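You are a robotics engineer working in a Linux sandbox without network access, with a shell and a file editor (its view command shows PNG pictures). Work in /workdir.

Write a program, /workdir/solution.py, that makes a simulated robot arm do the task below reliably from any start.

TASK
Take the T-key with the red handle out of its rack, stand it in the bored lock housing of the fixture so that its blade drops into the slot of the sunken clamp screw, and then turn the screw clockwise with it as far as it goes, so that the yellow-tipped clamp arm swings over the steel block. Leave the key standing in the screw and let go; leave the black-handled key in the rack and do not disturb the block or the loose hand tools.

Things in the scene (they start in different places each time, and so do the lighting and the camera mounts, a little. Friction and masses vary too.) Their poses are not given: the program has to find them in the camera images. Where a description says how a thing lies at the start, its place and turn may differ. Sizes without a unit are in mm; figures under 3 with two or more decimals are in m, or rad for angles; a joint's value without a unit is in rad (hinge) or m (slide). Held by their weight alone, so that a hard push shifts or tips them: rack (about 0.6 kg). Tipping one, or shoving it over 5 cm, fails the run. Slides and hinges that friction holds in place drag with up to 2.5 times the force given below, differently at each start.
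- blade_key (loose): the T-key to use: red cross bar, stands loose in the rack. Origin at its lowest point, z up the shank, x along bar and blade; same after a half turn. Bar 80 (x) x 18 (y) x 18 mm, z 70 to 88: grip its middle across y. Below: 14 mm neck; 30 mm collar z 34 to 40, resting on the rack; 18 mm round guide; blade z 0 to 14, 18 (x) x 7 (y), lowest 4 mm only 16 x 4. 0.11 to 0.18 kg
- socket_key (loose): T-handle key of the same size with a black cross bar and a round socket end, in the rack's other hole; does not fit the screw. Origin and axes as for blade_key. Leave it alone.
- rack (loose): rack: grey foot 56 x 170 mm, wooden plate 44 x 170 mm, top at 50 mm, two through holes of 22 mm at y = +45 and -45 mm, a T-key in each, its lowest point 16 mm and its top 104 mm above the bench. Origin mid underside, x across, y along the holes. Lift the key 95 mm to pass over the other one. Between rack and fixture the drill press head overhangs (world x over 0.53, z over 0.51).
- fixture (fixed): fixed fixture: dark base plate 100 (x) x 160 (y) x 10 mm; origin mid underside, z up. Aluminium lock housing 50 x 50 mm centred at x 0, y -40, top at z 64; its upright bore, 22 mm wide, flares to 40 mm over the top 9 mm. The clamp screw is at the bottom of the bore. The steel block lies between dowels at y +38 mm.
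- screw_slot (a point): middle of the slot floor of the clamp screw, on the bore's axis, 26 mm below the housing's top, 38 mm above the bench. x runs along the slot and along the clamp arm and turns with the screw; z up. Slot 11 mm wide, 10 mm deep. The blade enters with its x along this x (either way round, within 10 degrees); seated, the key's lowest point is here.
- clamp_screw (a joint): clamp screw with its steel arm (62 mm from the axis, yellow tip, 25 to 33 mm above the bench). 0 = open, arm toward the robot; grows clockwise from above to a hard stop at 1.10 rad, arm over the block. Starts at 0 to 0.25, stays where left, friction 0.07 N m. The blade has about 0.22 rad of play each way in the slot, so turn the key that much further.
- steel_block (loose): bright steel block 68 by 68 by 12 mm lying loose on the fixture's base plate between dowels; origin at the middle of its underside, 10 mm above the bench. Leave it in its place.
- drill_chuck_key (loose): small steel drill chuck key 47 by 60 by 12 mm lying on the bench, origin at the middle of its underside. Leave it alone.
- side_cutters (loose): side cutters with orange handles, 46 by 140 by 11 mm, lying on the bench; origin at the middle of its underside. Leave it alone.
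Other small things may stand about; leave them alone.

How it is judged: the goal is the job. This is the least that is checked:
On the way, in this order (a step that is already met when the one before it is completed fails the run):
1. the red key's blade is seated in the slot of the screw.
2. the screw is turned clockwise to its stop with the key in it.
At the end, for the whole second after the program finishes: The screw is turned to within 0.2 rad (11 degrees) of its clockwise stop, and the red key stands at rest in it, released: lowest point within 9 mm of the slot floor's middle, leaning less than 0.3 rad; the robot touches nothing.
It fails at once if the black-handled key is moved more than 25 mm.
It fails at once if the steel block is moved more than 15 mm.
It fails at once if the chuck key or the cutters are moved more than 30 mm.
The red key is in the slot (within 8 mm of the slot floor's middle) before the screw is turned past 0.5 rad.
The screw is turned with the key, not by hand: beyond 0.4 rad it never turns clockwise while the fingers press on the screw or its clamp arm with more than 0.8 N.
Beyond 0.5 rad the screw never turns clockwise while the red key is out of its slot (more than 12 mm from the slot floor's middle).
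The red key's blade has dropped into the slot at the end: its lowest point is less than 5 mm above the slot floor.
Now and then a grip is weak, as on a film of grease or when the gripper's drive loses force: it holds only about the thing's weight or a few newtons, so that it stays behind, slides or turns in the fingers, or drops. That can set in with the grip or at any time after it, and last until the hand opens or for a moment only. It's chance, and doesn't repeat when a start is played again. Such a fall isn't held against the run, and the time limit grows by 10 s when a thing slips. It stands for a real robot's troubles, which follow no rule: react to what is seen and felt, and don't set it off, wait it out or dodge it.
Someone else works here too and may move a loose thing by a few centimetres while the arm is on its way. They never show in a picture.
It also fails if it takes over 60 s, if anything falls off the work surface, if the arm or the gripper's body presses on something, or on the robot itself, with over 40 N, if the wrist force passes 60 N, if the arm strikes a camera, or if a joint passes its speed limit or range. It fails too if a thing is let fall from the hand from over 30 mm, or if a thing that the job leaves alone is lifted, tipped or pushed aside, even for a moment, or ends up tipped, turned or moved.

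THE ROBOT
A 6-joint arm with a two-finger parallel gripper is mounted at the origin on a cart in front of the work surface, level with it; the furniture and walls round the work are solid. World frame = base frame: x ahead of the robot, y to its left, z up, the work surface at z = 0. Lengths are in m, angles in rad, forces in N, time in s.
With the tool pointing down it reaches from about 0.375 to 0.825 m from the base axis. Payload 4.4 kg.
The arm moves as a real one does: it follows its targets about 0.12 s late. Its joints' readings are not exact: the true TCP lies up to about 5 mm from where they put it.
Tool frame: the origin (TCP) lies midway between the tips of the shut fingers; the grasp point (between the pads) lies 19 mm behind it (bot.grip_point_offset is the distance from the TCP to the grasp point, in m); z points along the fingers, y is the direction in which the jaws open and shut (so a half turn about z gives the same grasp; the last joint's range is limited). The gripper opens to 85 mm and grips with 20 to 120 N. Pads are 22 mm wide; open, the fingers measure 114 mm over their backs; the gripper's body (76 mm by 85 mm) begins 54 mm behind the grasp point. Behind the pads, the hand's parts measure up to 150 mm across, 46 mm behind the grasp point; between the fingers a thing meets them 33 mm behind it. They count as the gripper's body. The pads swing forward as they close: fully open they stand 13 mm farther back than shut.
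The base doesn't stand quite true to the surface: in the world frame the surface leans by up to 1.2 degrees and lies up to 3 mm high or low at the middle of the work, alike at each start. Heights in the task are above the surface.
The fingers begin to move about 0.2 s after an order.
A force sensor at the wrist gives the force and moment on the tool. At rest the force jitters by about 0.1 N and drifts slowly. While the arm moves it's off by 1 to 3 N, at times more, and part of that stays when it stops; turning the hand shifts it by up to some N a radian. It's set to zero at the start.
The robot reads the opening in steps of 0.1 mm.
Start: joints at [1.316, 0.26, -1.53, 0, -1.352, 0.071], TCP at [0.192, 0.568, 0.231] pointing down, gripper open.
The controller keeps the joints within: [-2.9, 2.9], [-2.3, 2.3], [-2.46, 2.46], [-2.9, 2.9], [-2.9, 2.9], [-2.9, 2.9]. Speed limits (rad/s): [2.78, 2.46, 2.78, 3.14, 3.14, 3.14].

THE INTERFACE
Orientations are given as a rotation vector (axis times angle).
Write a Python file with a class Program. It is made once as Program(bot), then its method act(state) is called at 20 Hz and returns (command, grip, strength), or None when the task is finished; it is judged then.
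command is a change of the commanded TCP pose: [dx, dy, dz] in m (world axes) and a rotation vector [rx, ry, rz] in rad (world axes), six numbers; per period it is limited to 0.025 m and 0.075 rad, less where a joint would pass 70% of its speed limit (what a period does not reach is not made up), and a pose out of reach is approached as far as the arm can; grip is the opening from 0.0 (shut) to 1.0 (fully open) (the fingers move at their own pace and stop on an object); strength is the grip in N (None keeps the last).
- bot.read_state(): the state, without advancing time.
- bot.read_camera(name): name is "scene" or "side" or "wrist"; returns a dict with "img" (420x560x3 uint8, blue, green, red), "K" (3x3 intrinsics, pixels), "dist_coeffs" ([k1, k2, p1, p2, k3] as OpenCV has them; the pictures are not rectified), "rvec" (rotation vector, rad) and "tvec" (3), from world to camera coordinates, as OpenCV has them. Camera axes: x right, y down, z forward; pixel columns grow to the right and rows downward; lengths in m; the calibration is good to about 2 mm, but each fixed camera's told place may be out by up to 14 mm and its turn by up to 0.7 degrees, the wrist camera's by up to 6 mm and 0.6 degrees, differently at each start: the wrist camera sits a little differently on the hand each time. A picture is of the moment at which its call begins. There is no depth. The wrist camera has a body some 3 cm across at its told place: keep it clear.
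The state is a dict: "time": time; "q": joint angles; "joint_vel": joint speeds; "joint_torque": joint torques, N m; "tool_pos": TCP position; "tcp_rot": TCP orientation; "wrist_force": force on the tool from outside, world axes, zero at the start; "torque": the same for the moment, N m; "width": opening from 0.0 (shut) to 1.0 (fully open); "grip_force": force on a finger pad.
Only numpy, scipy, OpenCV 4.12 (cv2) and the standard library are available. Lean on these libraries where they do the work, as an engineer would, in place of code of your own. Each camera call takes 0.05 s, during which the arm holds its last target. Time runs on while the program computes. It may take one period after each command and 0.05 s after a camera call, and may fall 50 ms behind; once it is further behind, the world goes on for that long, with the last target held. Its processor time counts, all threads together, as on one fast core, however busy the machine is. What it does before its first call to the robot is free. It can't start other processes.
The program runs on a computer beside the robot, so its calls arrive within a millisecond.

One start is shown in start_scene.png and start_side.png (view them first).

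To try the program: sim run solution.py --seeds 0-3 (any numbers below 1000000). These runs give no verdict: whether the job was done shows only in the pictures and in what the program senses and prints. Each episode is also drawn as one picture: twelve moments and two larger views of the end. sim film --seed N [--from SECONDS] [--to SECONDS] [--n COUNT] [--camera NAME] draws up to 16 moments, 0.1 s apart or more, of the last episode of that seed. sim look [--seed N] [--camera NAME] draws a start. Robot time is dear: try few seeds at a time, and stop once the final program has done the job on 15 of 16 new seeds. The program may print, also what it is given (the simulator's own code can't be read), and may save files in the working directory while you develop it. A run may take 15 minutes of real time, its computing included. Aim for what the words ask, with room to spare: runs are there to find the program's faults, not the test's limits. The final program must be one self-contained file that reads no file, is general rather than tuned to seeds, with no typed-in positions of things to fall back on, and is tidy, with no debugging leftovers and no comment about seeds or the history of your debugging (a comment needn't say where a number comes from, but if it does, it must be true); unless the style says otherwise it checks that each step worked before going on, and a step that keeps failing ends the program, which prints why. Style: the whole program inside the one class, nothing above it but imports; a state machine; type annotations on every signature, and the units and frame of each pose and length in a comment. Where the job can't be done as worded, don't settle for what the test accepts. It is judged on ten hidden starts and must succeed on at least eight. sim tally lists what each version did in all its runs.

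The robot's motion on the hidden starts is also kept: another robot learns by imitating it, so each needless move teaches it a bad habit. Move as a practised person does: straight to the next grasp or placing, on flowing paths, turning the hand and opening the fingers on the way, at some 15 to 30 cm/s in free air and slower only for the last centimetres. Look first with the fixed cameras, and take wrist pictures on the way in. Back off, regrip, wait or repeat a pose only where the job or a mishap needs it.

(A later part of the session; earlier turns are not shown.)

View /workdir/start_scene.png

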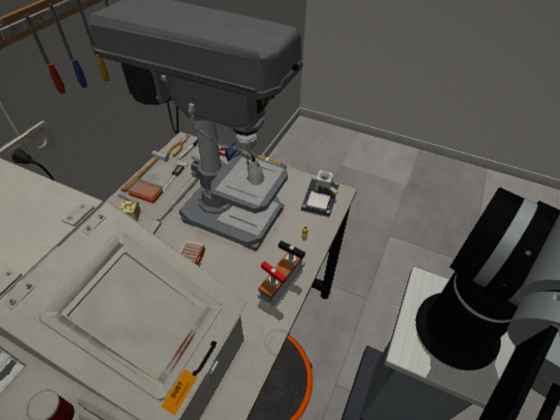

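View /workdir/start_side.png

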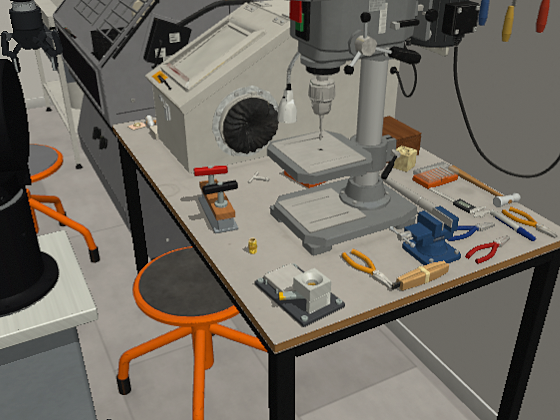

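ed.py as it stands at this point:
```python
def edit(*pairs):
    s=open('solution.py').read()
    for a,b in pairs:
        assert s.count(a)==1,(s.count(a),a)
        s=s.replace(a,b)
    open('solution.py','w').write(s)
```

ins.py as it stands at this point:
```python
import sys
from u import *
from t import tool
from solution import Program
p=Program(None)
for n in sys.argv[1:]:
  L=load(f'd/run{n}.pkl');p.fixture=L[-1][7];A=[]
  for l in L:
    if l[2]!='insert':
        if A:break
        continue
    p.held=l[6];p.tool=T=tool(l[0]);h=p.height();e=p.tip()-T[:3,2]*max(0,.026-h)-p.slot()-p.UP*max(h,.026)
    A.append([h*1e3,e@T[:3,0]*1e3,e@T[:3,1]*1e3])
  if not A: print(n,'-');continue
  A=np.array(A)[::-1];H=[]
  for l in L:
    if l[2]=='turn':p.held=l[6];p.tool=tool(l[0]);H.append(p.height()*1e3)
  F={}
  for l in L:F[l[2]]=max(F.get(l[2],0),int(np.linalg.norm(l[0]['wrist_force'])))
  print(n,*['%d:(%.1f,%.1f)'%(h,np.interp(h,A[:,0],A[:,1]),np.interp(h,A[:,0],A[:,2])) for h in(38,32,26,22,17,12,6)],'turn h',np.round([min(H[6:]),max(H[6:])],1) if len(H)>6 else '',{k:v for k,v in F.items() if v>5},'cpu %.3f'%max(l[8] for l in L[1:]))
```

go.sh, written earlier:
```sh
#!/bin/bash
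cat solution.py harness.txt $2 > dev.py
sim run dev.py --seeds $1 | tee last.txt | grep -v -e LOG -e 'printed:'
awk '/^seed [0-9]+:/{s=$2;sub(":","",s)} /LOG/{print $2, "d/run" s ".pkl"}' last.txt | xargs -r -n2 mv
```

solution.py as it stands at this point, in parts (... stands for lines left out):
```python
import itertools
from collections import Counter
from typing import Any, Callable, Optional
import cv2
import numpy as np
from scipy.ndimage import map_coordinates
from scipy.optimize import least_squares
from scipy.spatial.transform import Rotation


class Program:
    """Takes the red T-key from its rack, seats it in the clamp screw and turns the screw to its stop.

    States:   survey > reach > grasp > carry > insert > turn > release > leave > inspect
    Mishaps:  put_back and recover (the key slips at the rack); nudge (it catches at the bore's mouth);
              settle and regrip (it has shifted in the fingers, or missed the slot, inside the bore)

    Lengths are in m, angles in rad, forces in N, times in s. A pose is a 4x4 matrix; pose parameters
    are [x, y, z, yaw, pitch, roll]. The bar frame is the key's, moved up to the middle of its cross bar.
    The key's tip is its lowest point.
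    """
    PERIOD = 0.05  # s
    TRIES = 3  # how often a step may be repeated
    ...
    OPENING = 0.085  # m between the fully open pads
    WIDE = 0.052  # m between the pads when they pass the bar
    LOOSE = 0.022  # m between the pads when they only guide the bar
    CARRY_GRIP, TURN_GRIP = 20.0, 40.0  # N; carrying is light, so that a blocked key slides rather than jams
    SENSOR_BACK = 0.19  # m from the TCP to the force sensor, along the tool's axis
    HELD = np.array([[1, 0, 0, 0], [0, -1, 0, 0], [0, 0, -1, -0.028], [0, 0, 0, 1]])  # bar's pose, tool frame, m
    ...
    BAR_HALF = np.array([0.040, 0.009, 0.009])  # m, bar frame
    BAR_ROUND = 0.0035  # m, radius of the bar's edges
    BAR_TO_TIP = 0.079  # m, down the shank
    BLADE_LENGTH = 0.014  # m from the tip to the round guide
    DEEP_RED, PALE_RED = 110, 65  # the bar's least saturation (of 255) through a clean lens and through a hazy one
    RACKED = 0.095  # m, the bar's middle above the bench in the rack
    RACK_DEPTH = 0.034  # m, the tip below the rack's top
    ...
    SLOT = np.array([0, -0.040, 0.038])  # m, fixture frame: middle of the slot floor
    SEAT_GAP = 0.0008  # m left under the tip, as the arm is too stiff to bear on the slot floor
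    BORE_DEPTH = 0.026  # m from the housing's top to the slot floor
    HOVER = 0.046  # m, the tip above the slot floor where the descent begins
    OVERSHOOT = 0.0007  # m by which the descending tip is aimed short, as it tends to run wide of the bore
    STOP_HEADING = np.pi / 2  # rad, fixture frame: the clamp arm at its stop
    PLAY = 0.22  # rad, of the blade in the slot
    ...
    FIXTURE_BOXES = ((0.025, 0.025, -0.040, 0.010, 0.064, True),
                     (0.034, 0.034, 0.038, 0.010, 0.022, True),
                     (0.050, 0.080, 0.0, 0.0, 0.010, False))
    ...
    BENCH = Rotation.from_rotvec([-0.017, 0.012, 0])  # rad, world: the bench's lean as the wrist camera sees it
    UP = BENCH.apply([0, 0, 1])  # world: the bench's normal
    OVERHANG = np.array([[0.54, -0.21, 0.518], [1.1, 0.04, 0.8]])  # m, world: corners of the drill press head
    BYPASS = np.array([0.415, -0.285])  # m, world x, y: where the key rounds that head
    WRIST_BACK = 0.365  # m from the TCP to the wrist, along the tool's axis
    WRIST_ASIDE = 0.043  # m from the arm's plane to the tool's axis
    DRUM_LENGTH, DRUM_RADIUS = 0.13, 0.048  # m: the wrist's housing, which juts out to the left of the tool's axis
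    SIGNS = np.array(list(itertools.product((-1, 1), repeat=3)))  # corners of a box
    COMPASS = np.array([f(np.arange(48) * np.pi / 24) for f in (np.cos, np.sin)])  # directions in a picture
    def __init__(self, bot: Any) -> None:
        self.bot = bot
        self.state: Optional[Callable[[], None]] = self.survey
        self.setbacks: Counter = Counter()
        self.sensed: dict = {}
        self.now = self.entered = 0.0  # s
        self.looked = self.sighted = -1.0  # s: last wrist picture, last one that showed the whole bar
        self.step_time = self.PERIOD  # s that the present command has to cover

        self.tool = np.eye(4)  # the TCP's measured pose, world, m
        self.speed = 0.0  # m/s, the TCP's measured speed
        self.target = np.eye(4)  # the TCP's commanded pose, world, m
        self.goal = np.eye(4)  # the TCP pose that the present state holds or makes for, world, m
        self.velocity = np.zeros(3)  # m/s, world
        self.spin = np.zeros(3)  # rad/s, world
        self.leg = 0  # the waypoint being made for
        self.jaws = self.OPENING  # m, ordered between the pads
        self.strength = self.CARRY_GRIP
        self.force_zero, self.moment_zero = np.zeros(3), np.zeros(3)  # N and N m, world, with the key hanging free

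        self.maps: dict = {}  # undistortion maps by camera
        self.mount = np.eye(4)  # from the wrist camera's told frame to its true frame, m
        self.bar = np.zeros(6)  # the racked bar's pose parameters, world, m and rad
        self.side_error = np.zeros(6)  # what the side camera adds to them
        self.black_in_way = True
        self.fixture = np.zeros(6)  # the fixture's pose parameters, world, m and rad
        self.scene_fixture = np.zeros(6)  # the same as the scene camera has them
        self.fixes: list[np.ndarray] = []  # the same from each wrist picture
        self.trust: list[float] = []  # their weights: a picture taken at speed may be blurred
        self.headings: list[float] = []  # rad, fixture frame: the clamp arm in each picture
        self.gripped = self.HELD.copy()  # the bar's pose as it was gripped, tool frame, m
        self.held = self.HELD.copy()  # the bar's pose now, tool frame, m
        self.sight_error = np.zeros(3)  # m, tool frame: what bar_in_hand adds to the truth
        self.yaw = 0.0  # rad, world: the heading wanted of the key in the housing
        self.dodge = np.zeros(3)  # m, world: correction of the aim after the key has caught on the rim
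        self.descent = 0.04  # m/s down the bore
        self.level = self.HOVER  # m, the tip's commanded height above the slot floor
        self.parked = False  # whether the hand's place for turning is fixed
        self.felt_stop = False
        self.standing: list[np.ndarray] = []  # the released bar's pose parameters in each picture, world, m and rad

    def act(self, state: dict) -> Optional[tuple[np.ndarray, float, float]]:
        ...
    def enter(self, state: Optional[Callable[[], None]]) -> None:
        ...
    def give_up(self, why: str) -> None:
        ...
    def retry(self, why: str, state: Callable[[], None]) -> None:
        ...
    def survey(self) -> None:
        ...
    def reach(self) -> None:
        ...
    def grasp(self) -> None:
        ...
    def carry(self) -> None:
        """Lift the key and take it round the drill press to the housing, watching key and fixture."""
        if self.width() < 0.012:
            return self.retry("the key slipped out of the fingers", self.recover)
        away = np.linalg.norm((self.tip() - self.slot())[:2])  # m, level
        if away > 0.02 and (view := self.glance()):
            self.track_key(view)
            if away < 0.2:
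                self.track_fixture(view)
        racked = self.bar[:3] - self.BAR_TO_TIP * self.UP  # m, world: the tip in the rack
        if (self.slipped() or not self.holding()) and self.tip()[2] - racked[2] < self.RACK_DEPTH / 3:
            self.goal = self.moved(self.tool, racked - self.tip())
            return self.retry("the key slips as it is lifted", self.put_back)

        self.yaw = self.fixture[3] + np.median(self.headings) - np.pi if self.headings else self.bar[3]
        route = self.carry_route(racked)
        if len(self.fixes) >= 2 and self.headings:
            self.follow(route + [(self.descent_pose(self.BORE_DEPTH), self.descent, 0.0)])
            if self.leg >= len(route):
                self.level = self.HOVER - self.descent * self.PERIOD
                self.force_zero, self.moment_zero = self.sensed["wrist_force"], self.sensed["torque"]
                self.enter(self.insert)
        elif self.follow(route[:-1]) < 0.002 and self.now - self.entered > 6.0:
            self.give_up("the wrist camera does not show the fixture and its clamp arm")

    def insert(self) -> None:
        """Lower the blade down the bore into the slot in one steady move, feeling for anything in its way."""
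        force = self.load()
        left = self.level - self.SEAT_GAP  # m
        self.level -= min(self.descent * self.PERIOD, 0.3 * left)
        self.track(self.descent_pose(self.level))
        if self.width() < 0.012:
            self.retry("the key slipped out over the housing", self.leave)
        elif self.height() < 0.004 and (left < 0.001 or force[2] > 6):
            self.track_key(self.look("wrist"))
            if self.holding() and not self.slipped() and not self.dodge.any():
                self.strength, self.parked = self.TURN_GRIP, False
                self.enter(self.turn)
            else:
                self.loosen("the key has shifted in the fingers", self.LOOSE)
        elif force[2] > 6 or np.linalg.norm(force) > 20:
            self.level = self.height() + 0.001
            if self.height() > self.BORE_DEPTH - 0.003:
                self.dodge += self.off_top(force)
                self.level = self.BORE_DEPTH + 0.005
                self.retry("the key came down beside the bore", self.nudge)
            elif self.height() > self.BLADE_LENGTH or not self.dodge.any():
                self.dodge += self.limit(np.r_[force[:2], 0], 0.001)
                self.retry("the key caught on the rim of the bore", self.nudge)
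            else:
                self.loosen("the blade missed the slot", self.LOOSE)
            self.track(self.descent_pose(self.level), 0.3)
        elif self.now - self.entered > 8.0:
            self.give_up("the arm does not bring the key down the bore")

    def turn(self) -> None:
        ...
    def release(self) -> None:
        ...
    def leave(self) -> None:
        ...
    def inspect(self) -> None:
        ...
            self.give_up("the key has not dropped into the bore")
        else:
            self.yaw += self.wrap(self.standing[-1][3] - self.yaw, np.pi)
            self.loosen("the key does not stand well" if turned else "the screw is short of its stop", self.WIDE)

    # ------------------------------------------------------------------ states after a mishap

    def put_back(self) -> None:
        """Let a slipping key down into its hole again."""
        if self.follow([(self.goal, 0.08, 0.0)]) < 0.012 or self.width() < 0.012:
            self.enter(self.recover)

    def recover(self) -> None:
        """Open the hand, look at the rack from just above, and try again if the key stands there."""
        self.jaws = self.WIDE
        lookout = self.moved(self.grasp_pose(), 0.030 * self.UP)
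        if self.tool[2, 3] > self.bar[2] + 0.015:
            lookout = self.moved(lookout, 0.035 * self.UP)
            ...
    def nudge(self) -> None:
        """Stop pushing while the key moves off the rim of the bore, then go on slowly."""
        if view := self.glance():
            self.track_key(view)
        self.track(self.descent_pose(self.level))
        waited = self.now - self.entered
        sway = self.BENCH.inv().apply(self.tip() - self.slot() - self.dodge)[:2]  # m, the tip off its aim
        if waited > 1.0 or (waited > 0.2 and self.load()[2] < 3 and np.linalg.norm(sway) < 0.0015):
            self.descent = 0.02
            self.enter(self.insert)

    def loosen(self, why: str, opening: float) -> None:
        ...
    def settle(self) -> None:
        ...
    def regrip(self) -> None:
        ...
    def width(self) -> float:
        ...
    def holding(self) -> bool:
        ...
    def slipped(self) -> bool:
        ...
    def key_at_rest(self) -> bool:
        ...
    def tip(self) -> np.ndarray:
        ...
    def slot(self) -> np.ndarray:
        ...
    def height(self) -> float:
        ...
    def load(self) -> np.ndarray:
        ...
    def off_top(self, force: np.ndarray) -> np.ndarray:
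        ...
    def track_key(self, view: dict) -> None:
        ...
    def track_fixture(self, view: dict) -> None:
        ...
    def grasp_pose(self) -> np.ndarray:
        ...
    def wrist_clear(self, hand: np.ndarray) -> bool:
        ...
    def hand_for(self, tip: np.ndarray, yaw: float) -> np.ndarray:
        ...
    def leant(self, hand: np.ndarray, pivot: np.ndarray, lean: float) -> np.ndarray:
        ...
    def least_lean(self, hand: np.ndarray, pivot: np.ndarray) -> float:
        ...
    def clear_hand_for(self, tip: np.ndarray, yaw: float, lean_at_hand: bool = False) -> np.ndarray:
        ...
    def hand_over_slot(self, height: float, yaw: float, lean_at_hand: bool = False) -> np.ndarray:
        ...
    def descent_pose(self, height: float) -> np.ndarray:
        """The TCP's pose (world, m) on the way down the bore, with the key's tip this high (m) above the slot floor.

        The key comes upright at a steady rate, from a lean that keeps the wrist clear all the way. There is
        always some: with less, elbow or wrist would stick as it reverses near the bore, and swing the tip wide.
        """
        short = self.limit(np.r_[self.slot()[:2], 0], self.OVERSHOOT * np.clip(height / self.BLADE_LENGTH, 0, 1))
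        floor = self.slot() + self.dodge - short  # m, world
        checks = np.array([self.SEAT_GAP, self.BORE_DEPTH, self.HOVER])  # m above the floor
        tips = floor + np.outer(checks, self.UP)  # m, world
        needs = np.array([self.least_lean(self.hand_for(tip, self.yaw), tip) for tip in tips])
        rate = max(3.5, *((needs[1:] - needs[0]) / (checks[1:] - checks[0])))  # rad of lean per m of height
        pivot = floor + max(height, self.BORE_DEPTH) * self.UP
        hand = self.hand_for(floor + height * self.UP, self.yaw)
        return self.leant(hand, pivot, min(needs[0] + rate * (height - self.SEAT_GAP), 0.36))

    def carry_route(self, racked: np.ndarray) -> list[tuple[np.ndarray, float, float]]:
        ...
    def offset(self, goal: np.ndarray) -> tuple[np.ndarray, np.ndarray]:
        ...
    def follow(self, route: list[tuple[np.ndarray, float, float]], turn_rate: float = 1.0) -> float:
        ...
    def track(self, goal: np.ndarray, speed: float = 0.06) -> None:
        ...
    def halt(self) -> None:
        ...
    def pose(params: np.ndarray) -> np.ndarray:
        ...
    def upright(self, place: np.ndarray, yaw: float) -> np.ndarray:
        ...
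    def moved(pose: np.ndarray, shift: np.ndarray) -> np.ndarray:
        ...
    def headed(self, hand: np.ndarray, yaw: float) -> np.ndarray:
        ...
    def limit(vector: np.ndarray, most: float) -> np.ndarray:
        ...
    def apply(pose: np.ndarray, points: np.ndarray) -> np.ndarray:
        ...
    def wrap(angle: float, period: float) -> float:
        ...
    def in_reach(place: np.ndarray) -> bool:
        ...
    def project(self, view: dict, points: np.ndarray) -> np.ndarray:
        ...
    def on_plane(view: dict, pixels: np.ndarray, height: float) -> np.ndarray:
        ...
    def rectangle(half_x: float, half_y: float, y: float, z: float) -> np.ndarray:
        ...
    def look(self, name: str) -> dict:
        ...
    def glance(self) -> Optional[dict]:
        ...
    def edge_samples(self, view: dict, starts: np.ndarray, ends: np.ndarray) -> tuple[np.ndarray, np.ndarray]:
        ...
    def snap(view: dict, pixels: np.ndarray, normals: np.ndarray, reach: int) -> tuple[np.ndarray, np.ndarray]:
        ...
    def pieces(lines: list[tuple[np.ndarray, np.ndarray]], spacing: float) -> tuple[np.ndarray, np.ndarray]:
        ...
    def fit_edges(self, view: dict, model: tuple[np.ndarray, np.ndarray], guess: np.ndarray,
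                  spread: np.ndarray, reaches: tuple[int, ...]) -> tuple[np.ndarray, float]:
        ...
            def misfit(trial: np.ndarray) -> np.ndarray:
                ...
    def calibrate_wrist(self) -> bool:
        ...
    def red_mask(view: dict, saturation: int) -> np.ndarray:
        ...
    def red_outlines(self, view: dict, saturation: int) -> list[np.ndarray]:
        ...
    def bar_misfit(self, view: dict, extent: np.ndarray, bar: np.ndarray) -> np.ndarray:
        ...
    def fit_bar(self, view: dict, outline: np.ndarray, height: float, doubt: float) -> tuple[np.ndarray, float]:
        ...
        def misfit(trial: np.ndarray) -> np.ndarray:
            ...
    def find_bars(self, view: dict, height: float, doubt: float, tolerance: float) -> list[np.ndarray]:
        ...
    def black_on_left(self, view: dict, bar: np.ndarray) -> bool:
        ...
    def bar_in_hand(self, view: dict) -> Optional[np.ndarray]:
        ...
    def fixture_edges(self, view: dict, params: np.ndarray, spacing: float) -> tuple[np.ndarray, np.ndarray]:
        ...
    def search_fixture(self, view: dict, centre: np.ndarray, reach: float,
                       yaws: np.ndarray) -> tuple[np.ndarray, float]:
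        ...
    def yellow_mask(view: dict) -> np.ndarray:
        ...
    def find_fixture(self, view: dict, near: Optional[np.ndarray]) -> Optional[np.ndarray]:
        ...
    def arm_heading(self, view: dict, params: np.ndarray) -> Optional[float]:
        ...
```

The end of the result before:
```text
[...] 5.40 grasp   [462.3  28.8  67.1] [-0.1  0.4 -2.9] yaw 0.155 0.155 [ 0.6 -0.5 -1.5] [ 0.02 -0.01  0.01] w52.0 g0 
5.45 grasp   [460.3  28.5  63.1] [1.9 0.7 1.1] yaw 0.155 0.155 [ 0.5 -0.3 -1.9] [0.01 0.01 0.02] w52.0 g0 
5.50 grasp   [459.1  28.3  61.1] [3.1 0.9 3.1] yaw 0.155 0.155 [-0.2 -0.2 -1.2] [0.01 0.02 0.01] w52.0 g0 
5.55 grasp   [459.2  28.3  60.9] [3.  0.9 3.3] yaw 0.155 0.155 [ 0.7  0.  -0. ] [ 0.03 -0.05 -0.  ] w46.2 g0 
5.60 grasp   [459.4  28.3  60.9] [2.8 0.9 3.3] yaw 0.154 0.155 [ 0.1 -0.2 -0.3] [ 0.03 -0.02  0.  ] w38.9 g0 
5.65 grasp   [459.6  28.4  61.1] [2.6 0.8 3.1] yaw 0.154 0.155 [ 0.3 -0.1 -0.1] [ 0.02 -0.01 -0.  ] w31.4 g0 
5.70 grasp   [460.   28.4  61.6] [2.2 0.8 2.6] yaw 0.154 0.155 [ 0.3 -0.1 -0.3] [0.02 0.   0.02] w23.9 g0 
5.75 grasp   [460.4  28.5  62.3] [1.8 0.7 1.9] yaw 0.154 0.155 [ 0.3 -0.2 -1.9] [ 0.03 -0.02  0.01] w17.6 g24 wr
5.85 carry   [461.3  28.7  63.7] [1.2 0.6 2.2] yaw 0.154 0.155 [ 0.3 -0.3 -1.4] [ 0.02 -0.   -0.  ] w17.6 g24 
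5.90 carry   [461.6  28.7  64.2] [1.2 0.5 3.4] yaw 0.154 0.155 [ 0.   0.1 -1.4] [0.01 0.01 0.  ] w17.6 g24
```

```bash
cd /workdir && python3 - <<'E'
from ed import edit
edit(('''        if (self.slipped() or not self.holding()) and self.tip()[2] - racked[2] < self.RACK_DEPTH / 3:
            self.goal = self.moved(self.tool, racked - self.tip())
            return self.retry("the key slips as it is lifted", self.put_back)
''','''        rise = self.tip()[2] - racked[2] + self.target[2, 3] - self.tool[2, 3]  # m, once the arm has halted
        if (self.slipped() or not self.holding()) and rise < 0.75 * self.RACK_DEPTH:
            return self.retry("the key slips as it is lifted", self.recover)
'''),
('''    def put_back(self) -> None:
        """Let a slipping key down into its hole again."""
        if self.follow([(self.goal, 0.08, 0.0)]) < 0.012 or self.width() < 0.012:
            self.enter(self.recover)

''',''),
("put_back and recover (the","recover (the"),
("max(height, self.BORE_DEPTH) * self.UP","max(height, self.THROAT) * self.UP"),
("    HOVER =","    THROAT = 0.020  # m above the slot floor, low in the flare: the key comes upright about this point\n    HOVER ="))
E
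cat > f3.txt <<'E'
    _once=False
    def slipped(s):
        if not s._once and s.state.__name__=='carry' and s.target[2,3]-s.grasp_pose()[2,3]>0.018: s._once=True;return True
        return _Base.slipped(s)
E
./go.sh 401-401 f3.txt | grep -v -e drawn -e leave -e inspect| cut -c1-160;  for s in 403-403 9-9 14-14; do ./go.sh $s | grep -e seed.*ran -e stopped -e peaks -e Try -e Done -e Stop; done; python3 ins.py 401 403 9 14; sim tally | tail -3
```

```text
seed 401: ran (12.62 s, 0.12 s of it while the program computed)
  peaks (forces smoothed over 0.04 s; joint_speed as a share of its limit): {'wrist_N': 4.57, 'joint_speed': 0.35}
    0.00 reach [0.1919 0.5681 0.2307] w84.9 
    3.37 grasp [0.4658 0.0307 0.0811] w52.0 
    3.82 carry [0.4629 0.029  0.0642] w17.6 (array([0.4632, 0.0291, 0.092 , 0.1609]), array([ -0. ,   0. , -27.8]), array([ 0.7,  0. , -3.1]))
    6.57 insert [ 0.4483 -0.3009  0.1448] w17.6 (array([ 0.4697, -0.3037,  0.0415]), 6, array([2.44, 2.44, 2.43, 2.44, 2.47]))
    7.82 turn [ 0.4703 -0.3022  0.0945] w17.6 (array([0.2, 0.7, 1.8]), 1.09, array([-0.1, -0.7, -1.6]), 0.02, array([0., 0., 0.]))
    9.57 release [ 0.4701 -0.302   0.0936] w17.4 (array([-0.1,  0.9,  0.9]), -0.05, array([3. , 1.3, 0. ]), 0.42, array([0., 0., 0.]))
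    Done: the screw is at its stop and the key stands in it.
    11.22 None [ 0.4727 -0.3027  0.1346] w52.0 ([array([  0.3,   2.2,  -1.3, 138.6]), array([  0.3,   2.2,  -1.6, 138.6]), array([  0.1,   2.2,  -1.5, 138.7])],
1 run
seed 403: ran (17.06 s, 0.06 s of it while the program computed)
  peaks (forces smoothed over 0.04 s; joint_speed as a share of its limit): {'wrist_N': 31.29, 'joint_speed': 0.35}
    Trying again: the key slips as it is lifted.
    Trying again: the key caught on the rim of the bore.
    Trying again: the key has shifted in the fingers.
    Done: the screw is at its stop and the key stands in it.
seed 9: ran (13.46 s, 0.11 s of it while the program computed)
  peaks (forces smoothed over 0.04 s; joint_speed as a share of its limit): {'wrist_N': 8.51, 'joint_speed': 0.35}
    Done: the screw is at its stop and the key stands in it.
seed 14: ran (13.43 s, 0.13 s of it while the program computed)
  peaks (forces smoothed over 0.04 s; joint_speed as a share of its limit): {'wrist_N': 12.18, 'joint_speed': 0.35}
    Done: the screw is at its stop and the key stands in it.
401 38:(-1.2,-1.9) 32:(1.1,-1.5) 26:(0.4,-0.8) 22:(-0.0,-0.5) 17:(-0.5,-0.3) 12:(-0.7,-0.2) 6:(-0.4,-0.4) turn h [0.9 1. ] {} cpu 0.027
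403 38:(2.2,-1.5) 32:(0.6,-1.2) 26:(-1.3,-0.8) 22:(-0.8,-0.3) 17:(-0.2,-0.2) 12:(-0.2,-0.2) 6:(-0.2,-0.2) turn h [3.5 3.6] {'insert': 20, 'regrip': 11, 'turn': 31, 'release': 28} cpu 0.028
9 38:(2.2,-1.3) 32:(0.6,-1.4) 26:(-1.1,-1.1) 22:(-1.1,-0.5) 17:(-0.5,-0.3) 12:(-0.6,-0.3) 6:(-0.5,-0.3) turn h [-0.4 -0.3] {'turn': 9, 'release': 8} cpu 0.028
14 38:(1.7,-1.2) 32:(0.8,-0.9) 26:(-0.3,-0.7) 22:(-1.0,-0.5) 17:(-0.9,-0.4) 12:(-0.7,-0.3) 6:(-0.4,-0.3) turn h [0.4 0.6] {'turn': 10, 'release': 12} cpu 0.029
version 26, dev.py: 1 runs, on seeds 401; peak wrist force 5 N, highest fall 0 mm, largest shift of a thing to be left alone 2 mm
version 27, dev.py: 3 runs, on seeds 9,14,403; peak wrist force 31 N, highest fall 0 mm, largest shift of a thing to be left alone 2 mm
The program as it stands hasn't run.
```

```bash
cd /workdir && sim run solution.py --seeds 500-505 | grep -v -e printed: -e drawn
```

```text
seed 500: ran (13.15 s, 0.1 s of it while the program computed)
  peaks (forces smoothed over 0.04 s; joint_speed as a share of its limit): {'wrist_N': 10.09, 'joint_speed': 0.35}
    Done: the screw is at its stop and the key stands in it.
seed 501: ran (13.47 s, 0.12 s of it while the program computed)
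  peaks (forces smoothed over 0.04 s; joint_speed as a share of its limit): {'wrist_N': 32.66, 'joint_speed': 0.35}
    Done: the screw is at its stop and the key stands in it.
seed 502: ran (13.22 s, 0.12 s of it while the program computed)
  peaks (forces smoothed over 0.04 s; joint_speed as a share of its limit): {'wrist_N': 15.35, 'joint_speed': 0.35}
    Done: the screw is at its stop and the key stands in it.
seed 503: ran (12.54 s, 0.09 s of it while the program computed)
  peaks (forces smoothed over 0.04 s; joint_speed as a share of its limit): {'wrist_N': 7.92, 'joint_speed': 0.35}
    Done: the screw is at its stop and the key stands in it.
seed 504: ran (13.4 s, 0.1 s of it while the program computed)
  peaks (forces smoothed over 0.04 s; joint_speed as a share of its limit): {'wrist_N': 11.31, 'joint_speed': 0.35}
    Done: the screw is at its stop and the key stands in it.
seed 505: ran (13.42 s, 0.07 s of it while the program computed)
  peaks (forces smoothed over 0.04 s; joint_speed as a share of its limit): {'wrist_N': 14.06, 'joint_speed': 0.35}
    Done: the screw is at its stop and the key stands in it.
6 run
```

```bash
cd /workdir && sim run solution.py --seeds 506-510 | grep -v -e printed: -e drawn
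```

```text
seed 506: ran (13.37 s, 0.12 s of it while the program computed)
  peaks (forces smoothed over 0.04 s; joint_speed as a share of its limit): {'wrist_N': 2.51, 'joint_speed': 0.35}
    Done: the screw is at its stop and the key stands in it.
seed 507: ran (14.26 s, 0.11 s of it while the program computed)
  peaks (forces smoothed over 0.04 s; joint_speed as a share of its limit): {'wrist_N': 37.08, 'joint_speed': 0.23}
    Trying again: the key slips as it is lifted.
    Trying again: the key came down beside the bore.
    Trying again: the key caught on the rim of the bore.
    Trying again: the key caught on the rim of the bore.
    Trying again: the key caught on the rim of the bore.
    Stopped: the key caught on the rim of the bore, 4 times.
seed 508: ran (12.88 s, 0.18 s of it while the program computed)
  peaks (forces smoothed over 0.04 s; joint_speed as a share of its limit): {'wrist_N': 13.85, 'joint_speed': 0.35}
    Done: the screw is at its stop and the key stands in it.
seed 509: ran (15.07 s, 0.12 s of it while the program computed)
  peaks (forces smoothed over 0.04 s; joint_speed as a share of its limit): {'wrist_N': 8.91, 'joint_speed': 0.35}
    Trying again: the key slips as it is lifted.
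    Done: the screw is at its stop and the key stands in it.
seed 510: ran (13.19 s, 0.14 s of it while the program computed)
  peaks (forces smoothed over 0.04 s; joint_speed as a share of its limit): {'wrist_N': 6.37, 'joint_speed': 0.35}
    Done: the screw is at its stop and the key stands in it.
5 run
```

```bash
cd /workdir && sim film --seed 507 --from 3.4 --to 7.2 --n 16 --camera wrist; sim film --seed 507 --from 7.4 --to 13.2 --n 16 --camera wrist; ls -t pics | head -8
```

View /workdir/pics/part_7_507.png

View /workdir/pics/part_8_507.png

```text
picture: /workdir/pics/part_7_507.png
picture: /workdir/pics/part_8_507.png
part_8_507.png
part_7_507.png
film_109_510.png
film_109_509.png
film_109_508.png
film_109_507.png
film_109_506.png
film_104_505.png
```

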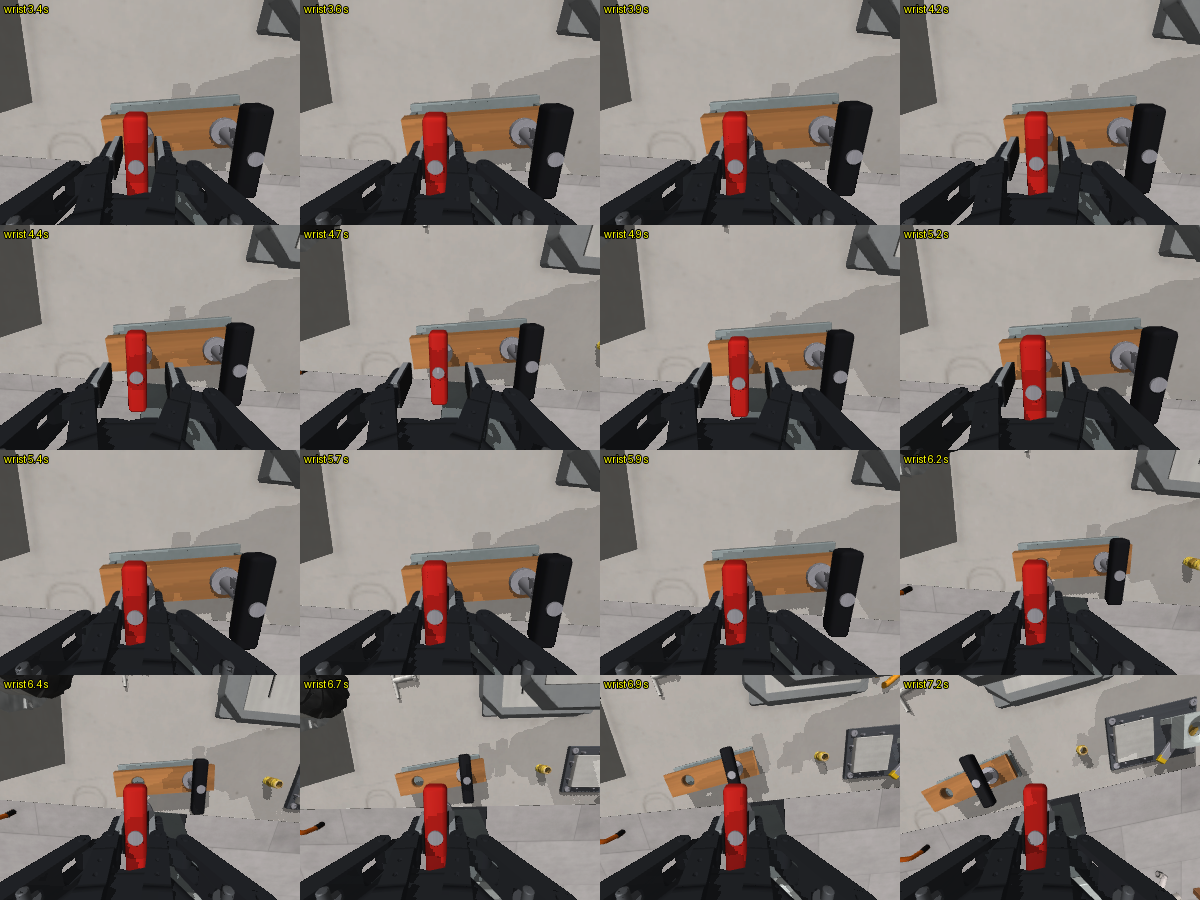

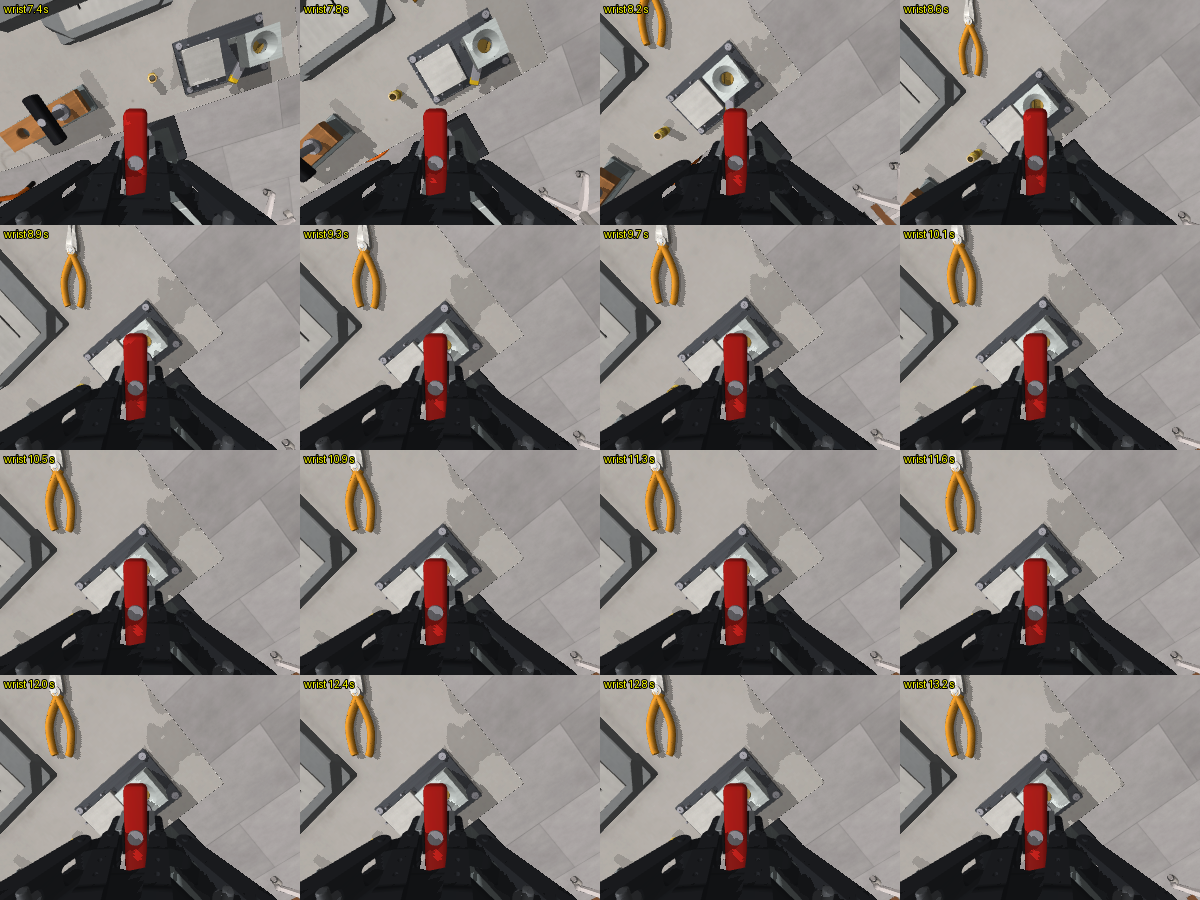

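```bash
cd /workdir && python3 - <<'E'
from ed import edit
edit(('''                self.dodge += self.limit(np.r_[force[:2], 0], 0.001)
''','''                # The higher up the flare the tip has stuck, the farther it is from the middle.
                self.dodge += self.limit(np.r_[force[:2], 0], np.clip(0.5 * (self.height() - 0.015), 0.001, 0.003))
'''),
("TRIES = 3 ","TRIES = 6 "),
('''        route = self.carry_route(racked)
''','''        self.descent = self.WARY if self.slipped() else self.BRISK
        route = self.carry_route(racked)
'''),
("self.descent = 0.04  #","self.descent = self.BRISK  #"),("self.descent = 0.02","self.descent = self.WARY"),
("\n    # Hand.","    BRISK, WARY = 0.04, 0.02  # m/s down the bore: as a rule, and after a slip or a knock\n\n    # Hand."))
E
i=0; for d in "0.007,-0.003" "-0.006,0.002" "-0.002,-0.006"; do printf "    def survey(s):\n        _Base.survey(s);s.dodge=np.array([$d,0.])\n" > f2.txt; s=$((507+i)); i=$((i+1)); ./go.sh $s-$s f2.txt | grep -e 'seed.*: ' -e peaks -e Try -e Done -e Stop -e nudge -e settle -e ' turn'| grep -v drawn | cut -c1-190; done
```

```text
seed 507: ran (16.06 s, 0.11 s of it while the program computed)
  peaks (forces smoothed over 0.04 s; joint_speed as a share of its limit): {'wrist_N': 47.04, 'joint_speed': 0.35}
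    Trying again: the key came down beside the bore.
    7.56 nudge [ 0.4846 -0.2968  0.1169] w17.7 (array([ 7.3, -1.8, 24.5]), 1.1, array([-0.7,  0.8,  9.9]), 0.02, array([ 4.6, -0.4, -0. ]))
    Trying again: the key caught on the rim of the bore.
    8.26 nudge [ 0.4808 -0.2953  0.1152] w17.6 (array([ 3.3, -0.3, 22.7]), 1.1, array([-0.1,  2.5, 14.7]), 0.07, array([ 4.5,  2.6, -0. ]))
    Trying again: the key caught on the rim of the bore.
    9.01 nudge [ 0.4811 -0.2906  0.1115] w17.7 (array([ 2.2,  4.3, 18.9]), 1.1, array([-0.5, -3.1, 42.8]), -0.0, array([ 4.2,  0.6, -0. ]))
    Trying again: the blade missed the slot.
    10.31 settle [ 0.484  -0.2937  0.0997] w17.7 (array([3.2, 1.3, 7. ]), 1.1, array([-7.8, -3.5,  7. ]), -0.06, array([0., 0., 0.]))
    11.16 turn [ 0.4812 -0.2945  0.092 ] w17.4 (array([-1.1,  0.7, -0.7]), 1.1, array([0.3, 0.3, 4.8]), -0.0, array([0., 0., 0.]))
    Done: the screw is at its stop and the key stands in it.
seed 508: ran (20.26 s, 0.16 s of it while the program computed)
  peaks (forces smoothed over 0.04 s; joint_speed as a share of its limit): {'wrist_N': 41.05, 'joint_speed': 0.35}
    Trying again: the key slips as it is lifted.
    Trying again: the key came down beside the bore.
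    9.26 nudge [ 0.4769 -0.3217  0.1159] w17.7 (array([-4.9,  2.4, 25.6]), 1.16, array([-2.2,  1.6, 38.9]), 0.02, array([-2.8,  0.6,  0. ]))
    Trying again: the key came down beside the bore.
    10.16 nudge [ 0.4761 -0.3218  0.1157] w17.7 (array([-5.2,  2.5, 25.4]), 1.16, array([ 0.3,  0.4, 40.8]), 0.01, array([-2.4,  0.4,  0. ]))
    Trying again: the key caught on the rim of the bore.
    11.01 nudge [ 0.4779 -0.3229  0.1123] w17.6 (array([-4.3,  1.3, 22. ]), 1.16, array([-1. , -0.5, 19.4]), -0.0, array([-5.1, -1. ,  0. ]))
    Trying again: the key caught on the rim of the bore.
    11.91 nudge [ 0.4765 -0.3245  0.1118] w17.7 (array([-6. , -0.4, 21.5]), 1.16, array([ 4.5,  1.8, 42.6]), 0.04, array([-2.3,  0.2,  0. ]))
    Trying again: the key caught on the rim of the bore.
    13.16 nudge [ 0.4804 -0.321   0.112 ] w17.6 (array([-2. ,  3.2, 21.7]), 1.16, array([-1. , -1.8, 16. ]), -0.02, array([-3.8, -2.5,  0. ]))
    Trying again: the blade missed the slot.
    14.26 settle [ 0.4793 -0.3261  0.1008] w17.6 (array([-5.7, -0.6,  7.9]), 1.16, array([8.1, 2.4, 7. ]), 0.06, array([0., 0., 0.]))
    15.16 turn [ 0.4871 -0.3248  0.0915] w17.4 (array([-0.2,  0.7, -1.5]), 1.16, array([-0.1, -0.2, -0.2]), -0.02, array([0., 0., 0.]))
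    Done: the screw is at its stop and the key stands in it.
seed 509: ran (17.03 s, 0.08 s of it while the program computed)
  peaks (forces smoothed over 0.04 s; joint_speed as a share of its limit): {'wrist_N': 57.66, 'joint_speed': 0.35}
    Trying again: the key came down beside the bore.
    7.53 nudge [ 0.4602 -0.3406  0.1175] w17.7 (array([-0.7, -5.8, 24.5]), 1.13, array([-6.4,  5.8, 57.1]), 0.03, array([-2.6, -2.6,  0. ]))
    Trying again: the key caught on the rim of the bore.
    8.38 nudge [ 0.4564 -0.3374  0.1138] w17.7 (array([-4.5, -2.4, 20.8]), 1.13, array([-0.9, -0.2, 10.9]), -0.03, array([-5.4, -3.3,  0. ]))
    Trying again: the key caught on the rim of the bore.
    9.33 nudge [ 0.4537 -0.3378  0.1134] w17.7 (array([-8. , -3. , 20.4]), 1.13, array([ 6.4, -0.8, 43.3]), 0.0, array([-2.8, -3.7,  0. ]))
    Trying again: the key has shifted in the fingers.
    11.33 settle [ 0.462  -0.3376  0.0956] w17.6 (array([-2.5, -2.6,  2.6]), 1.13, array([0.8, 6.3, 2.1]), -0.0, array([0., 0., 0.]))
    12.23 turn [ 0.4656 -0.3348  0.0947] w17.4 (array([0.6, 0.2, 1.6]), 1.13, array([ 1.3,  0.4, 10.6]), -0.01, array([0., 0., 0.]))
    Done: the screw is at its stop and the key stands in it.
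```

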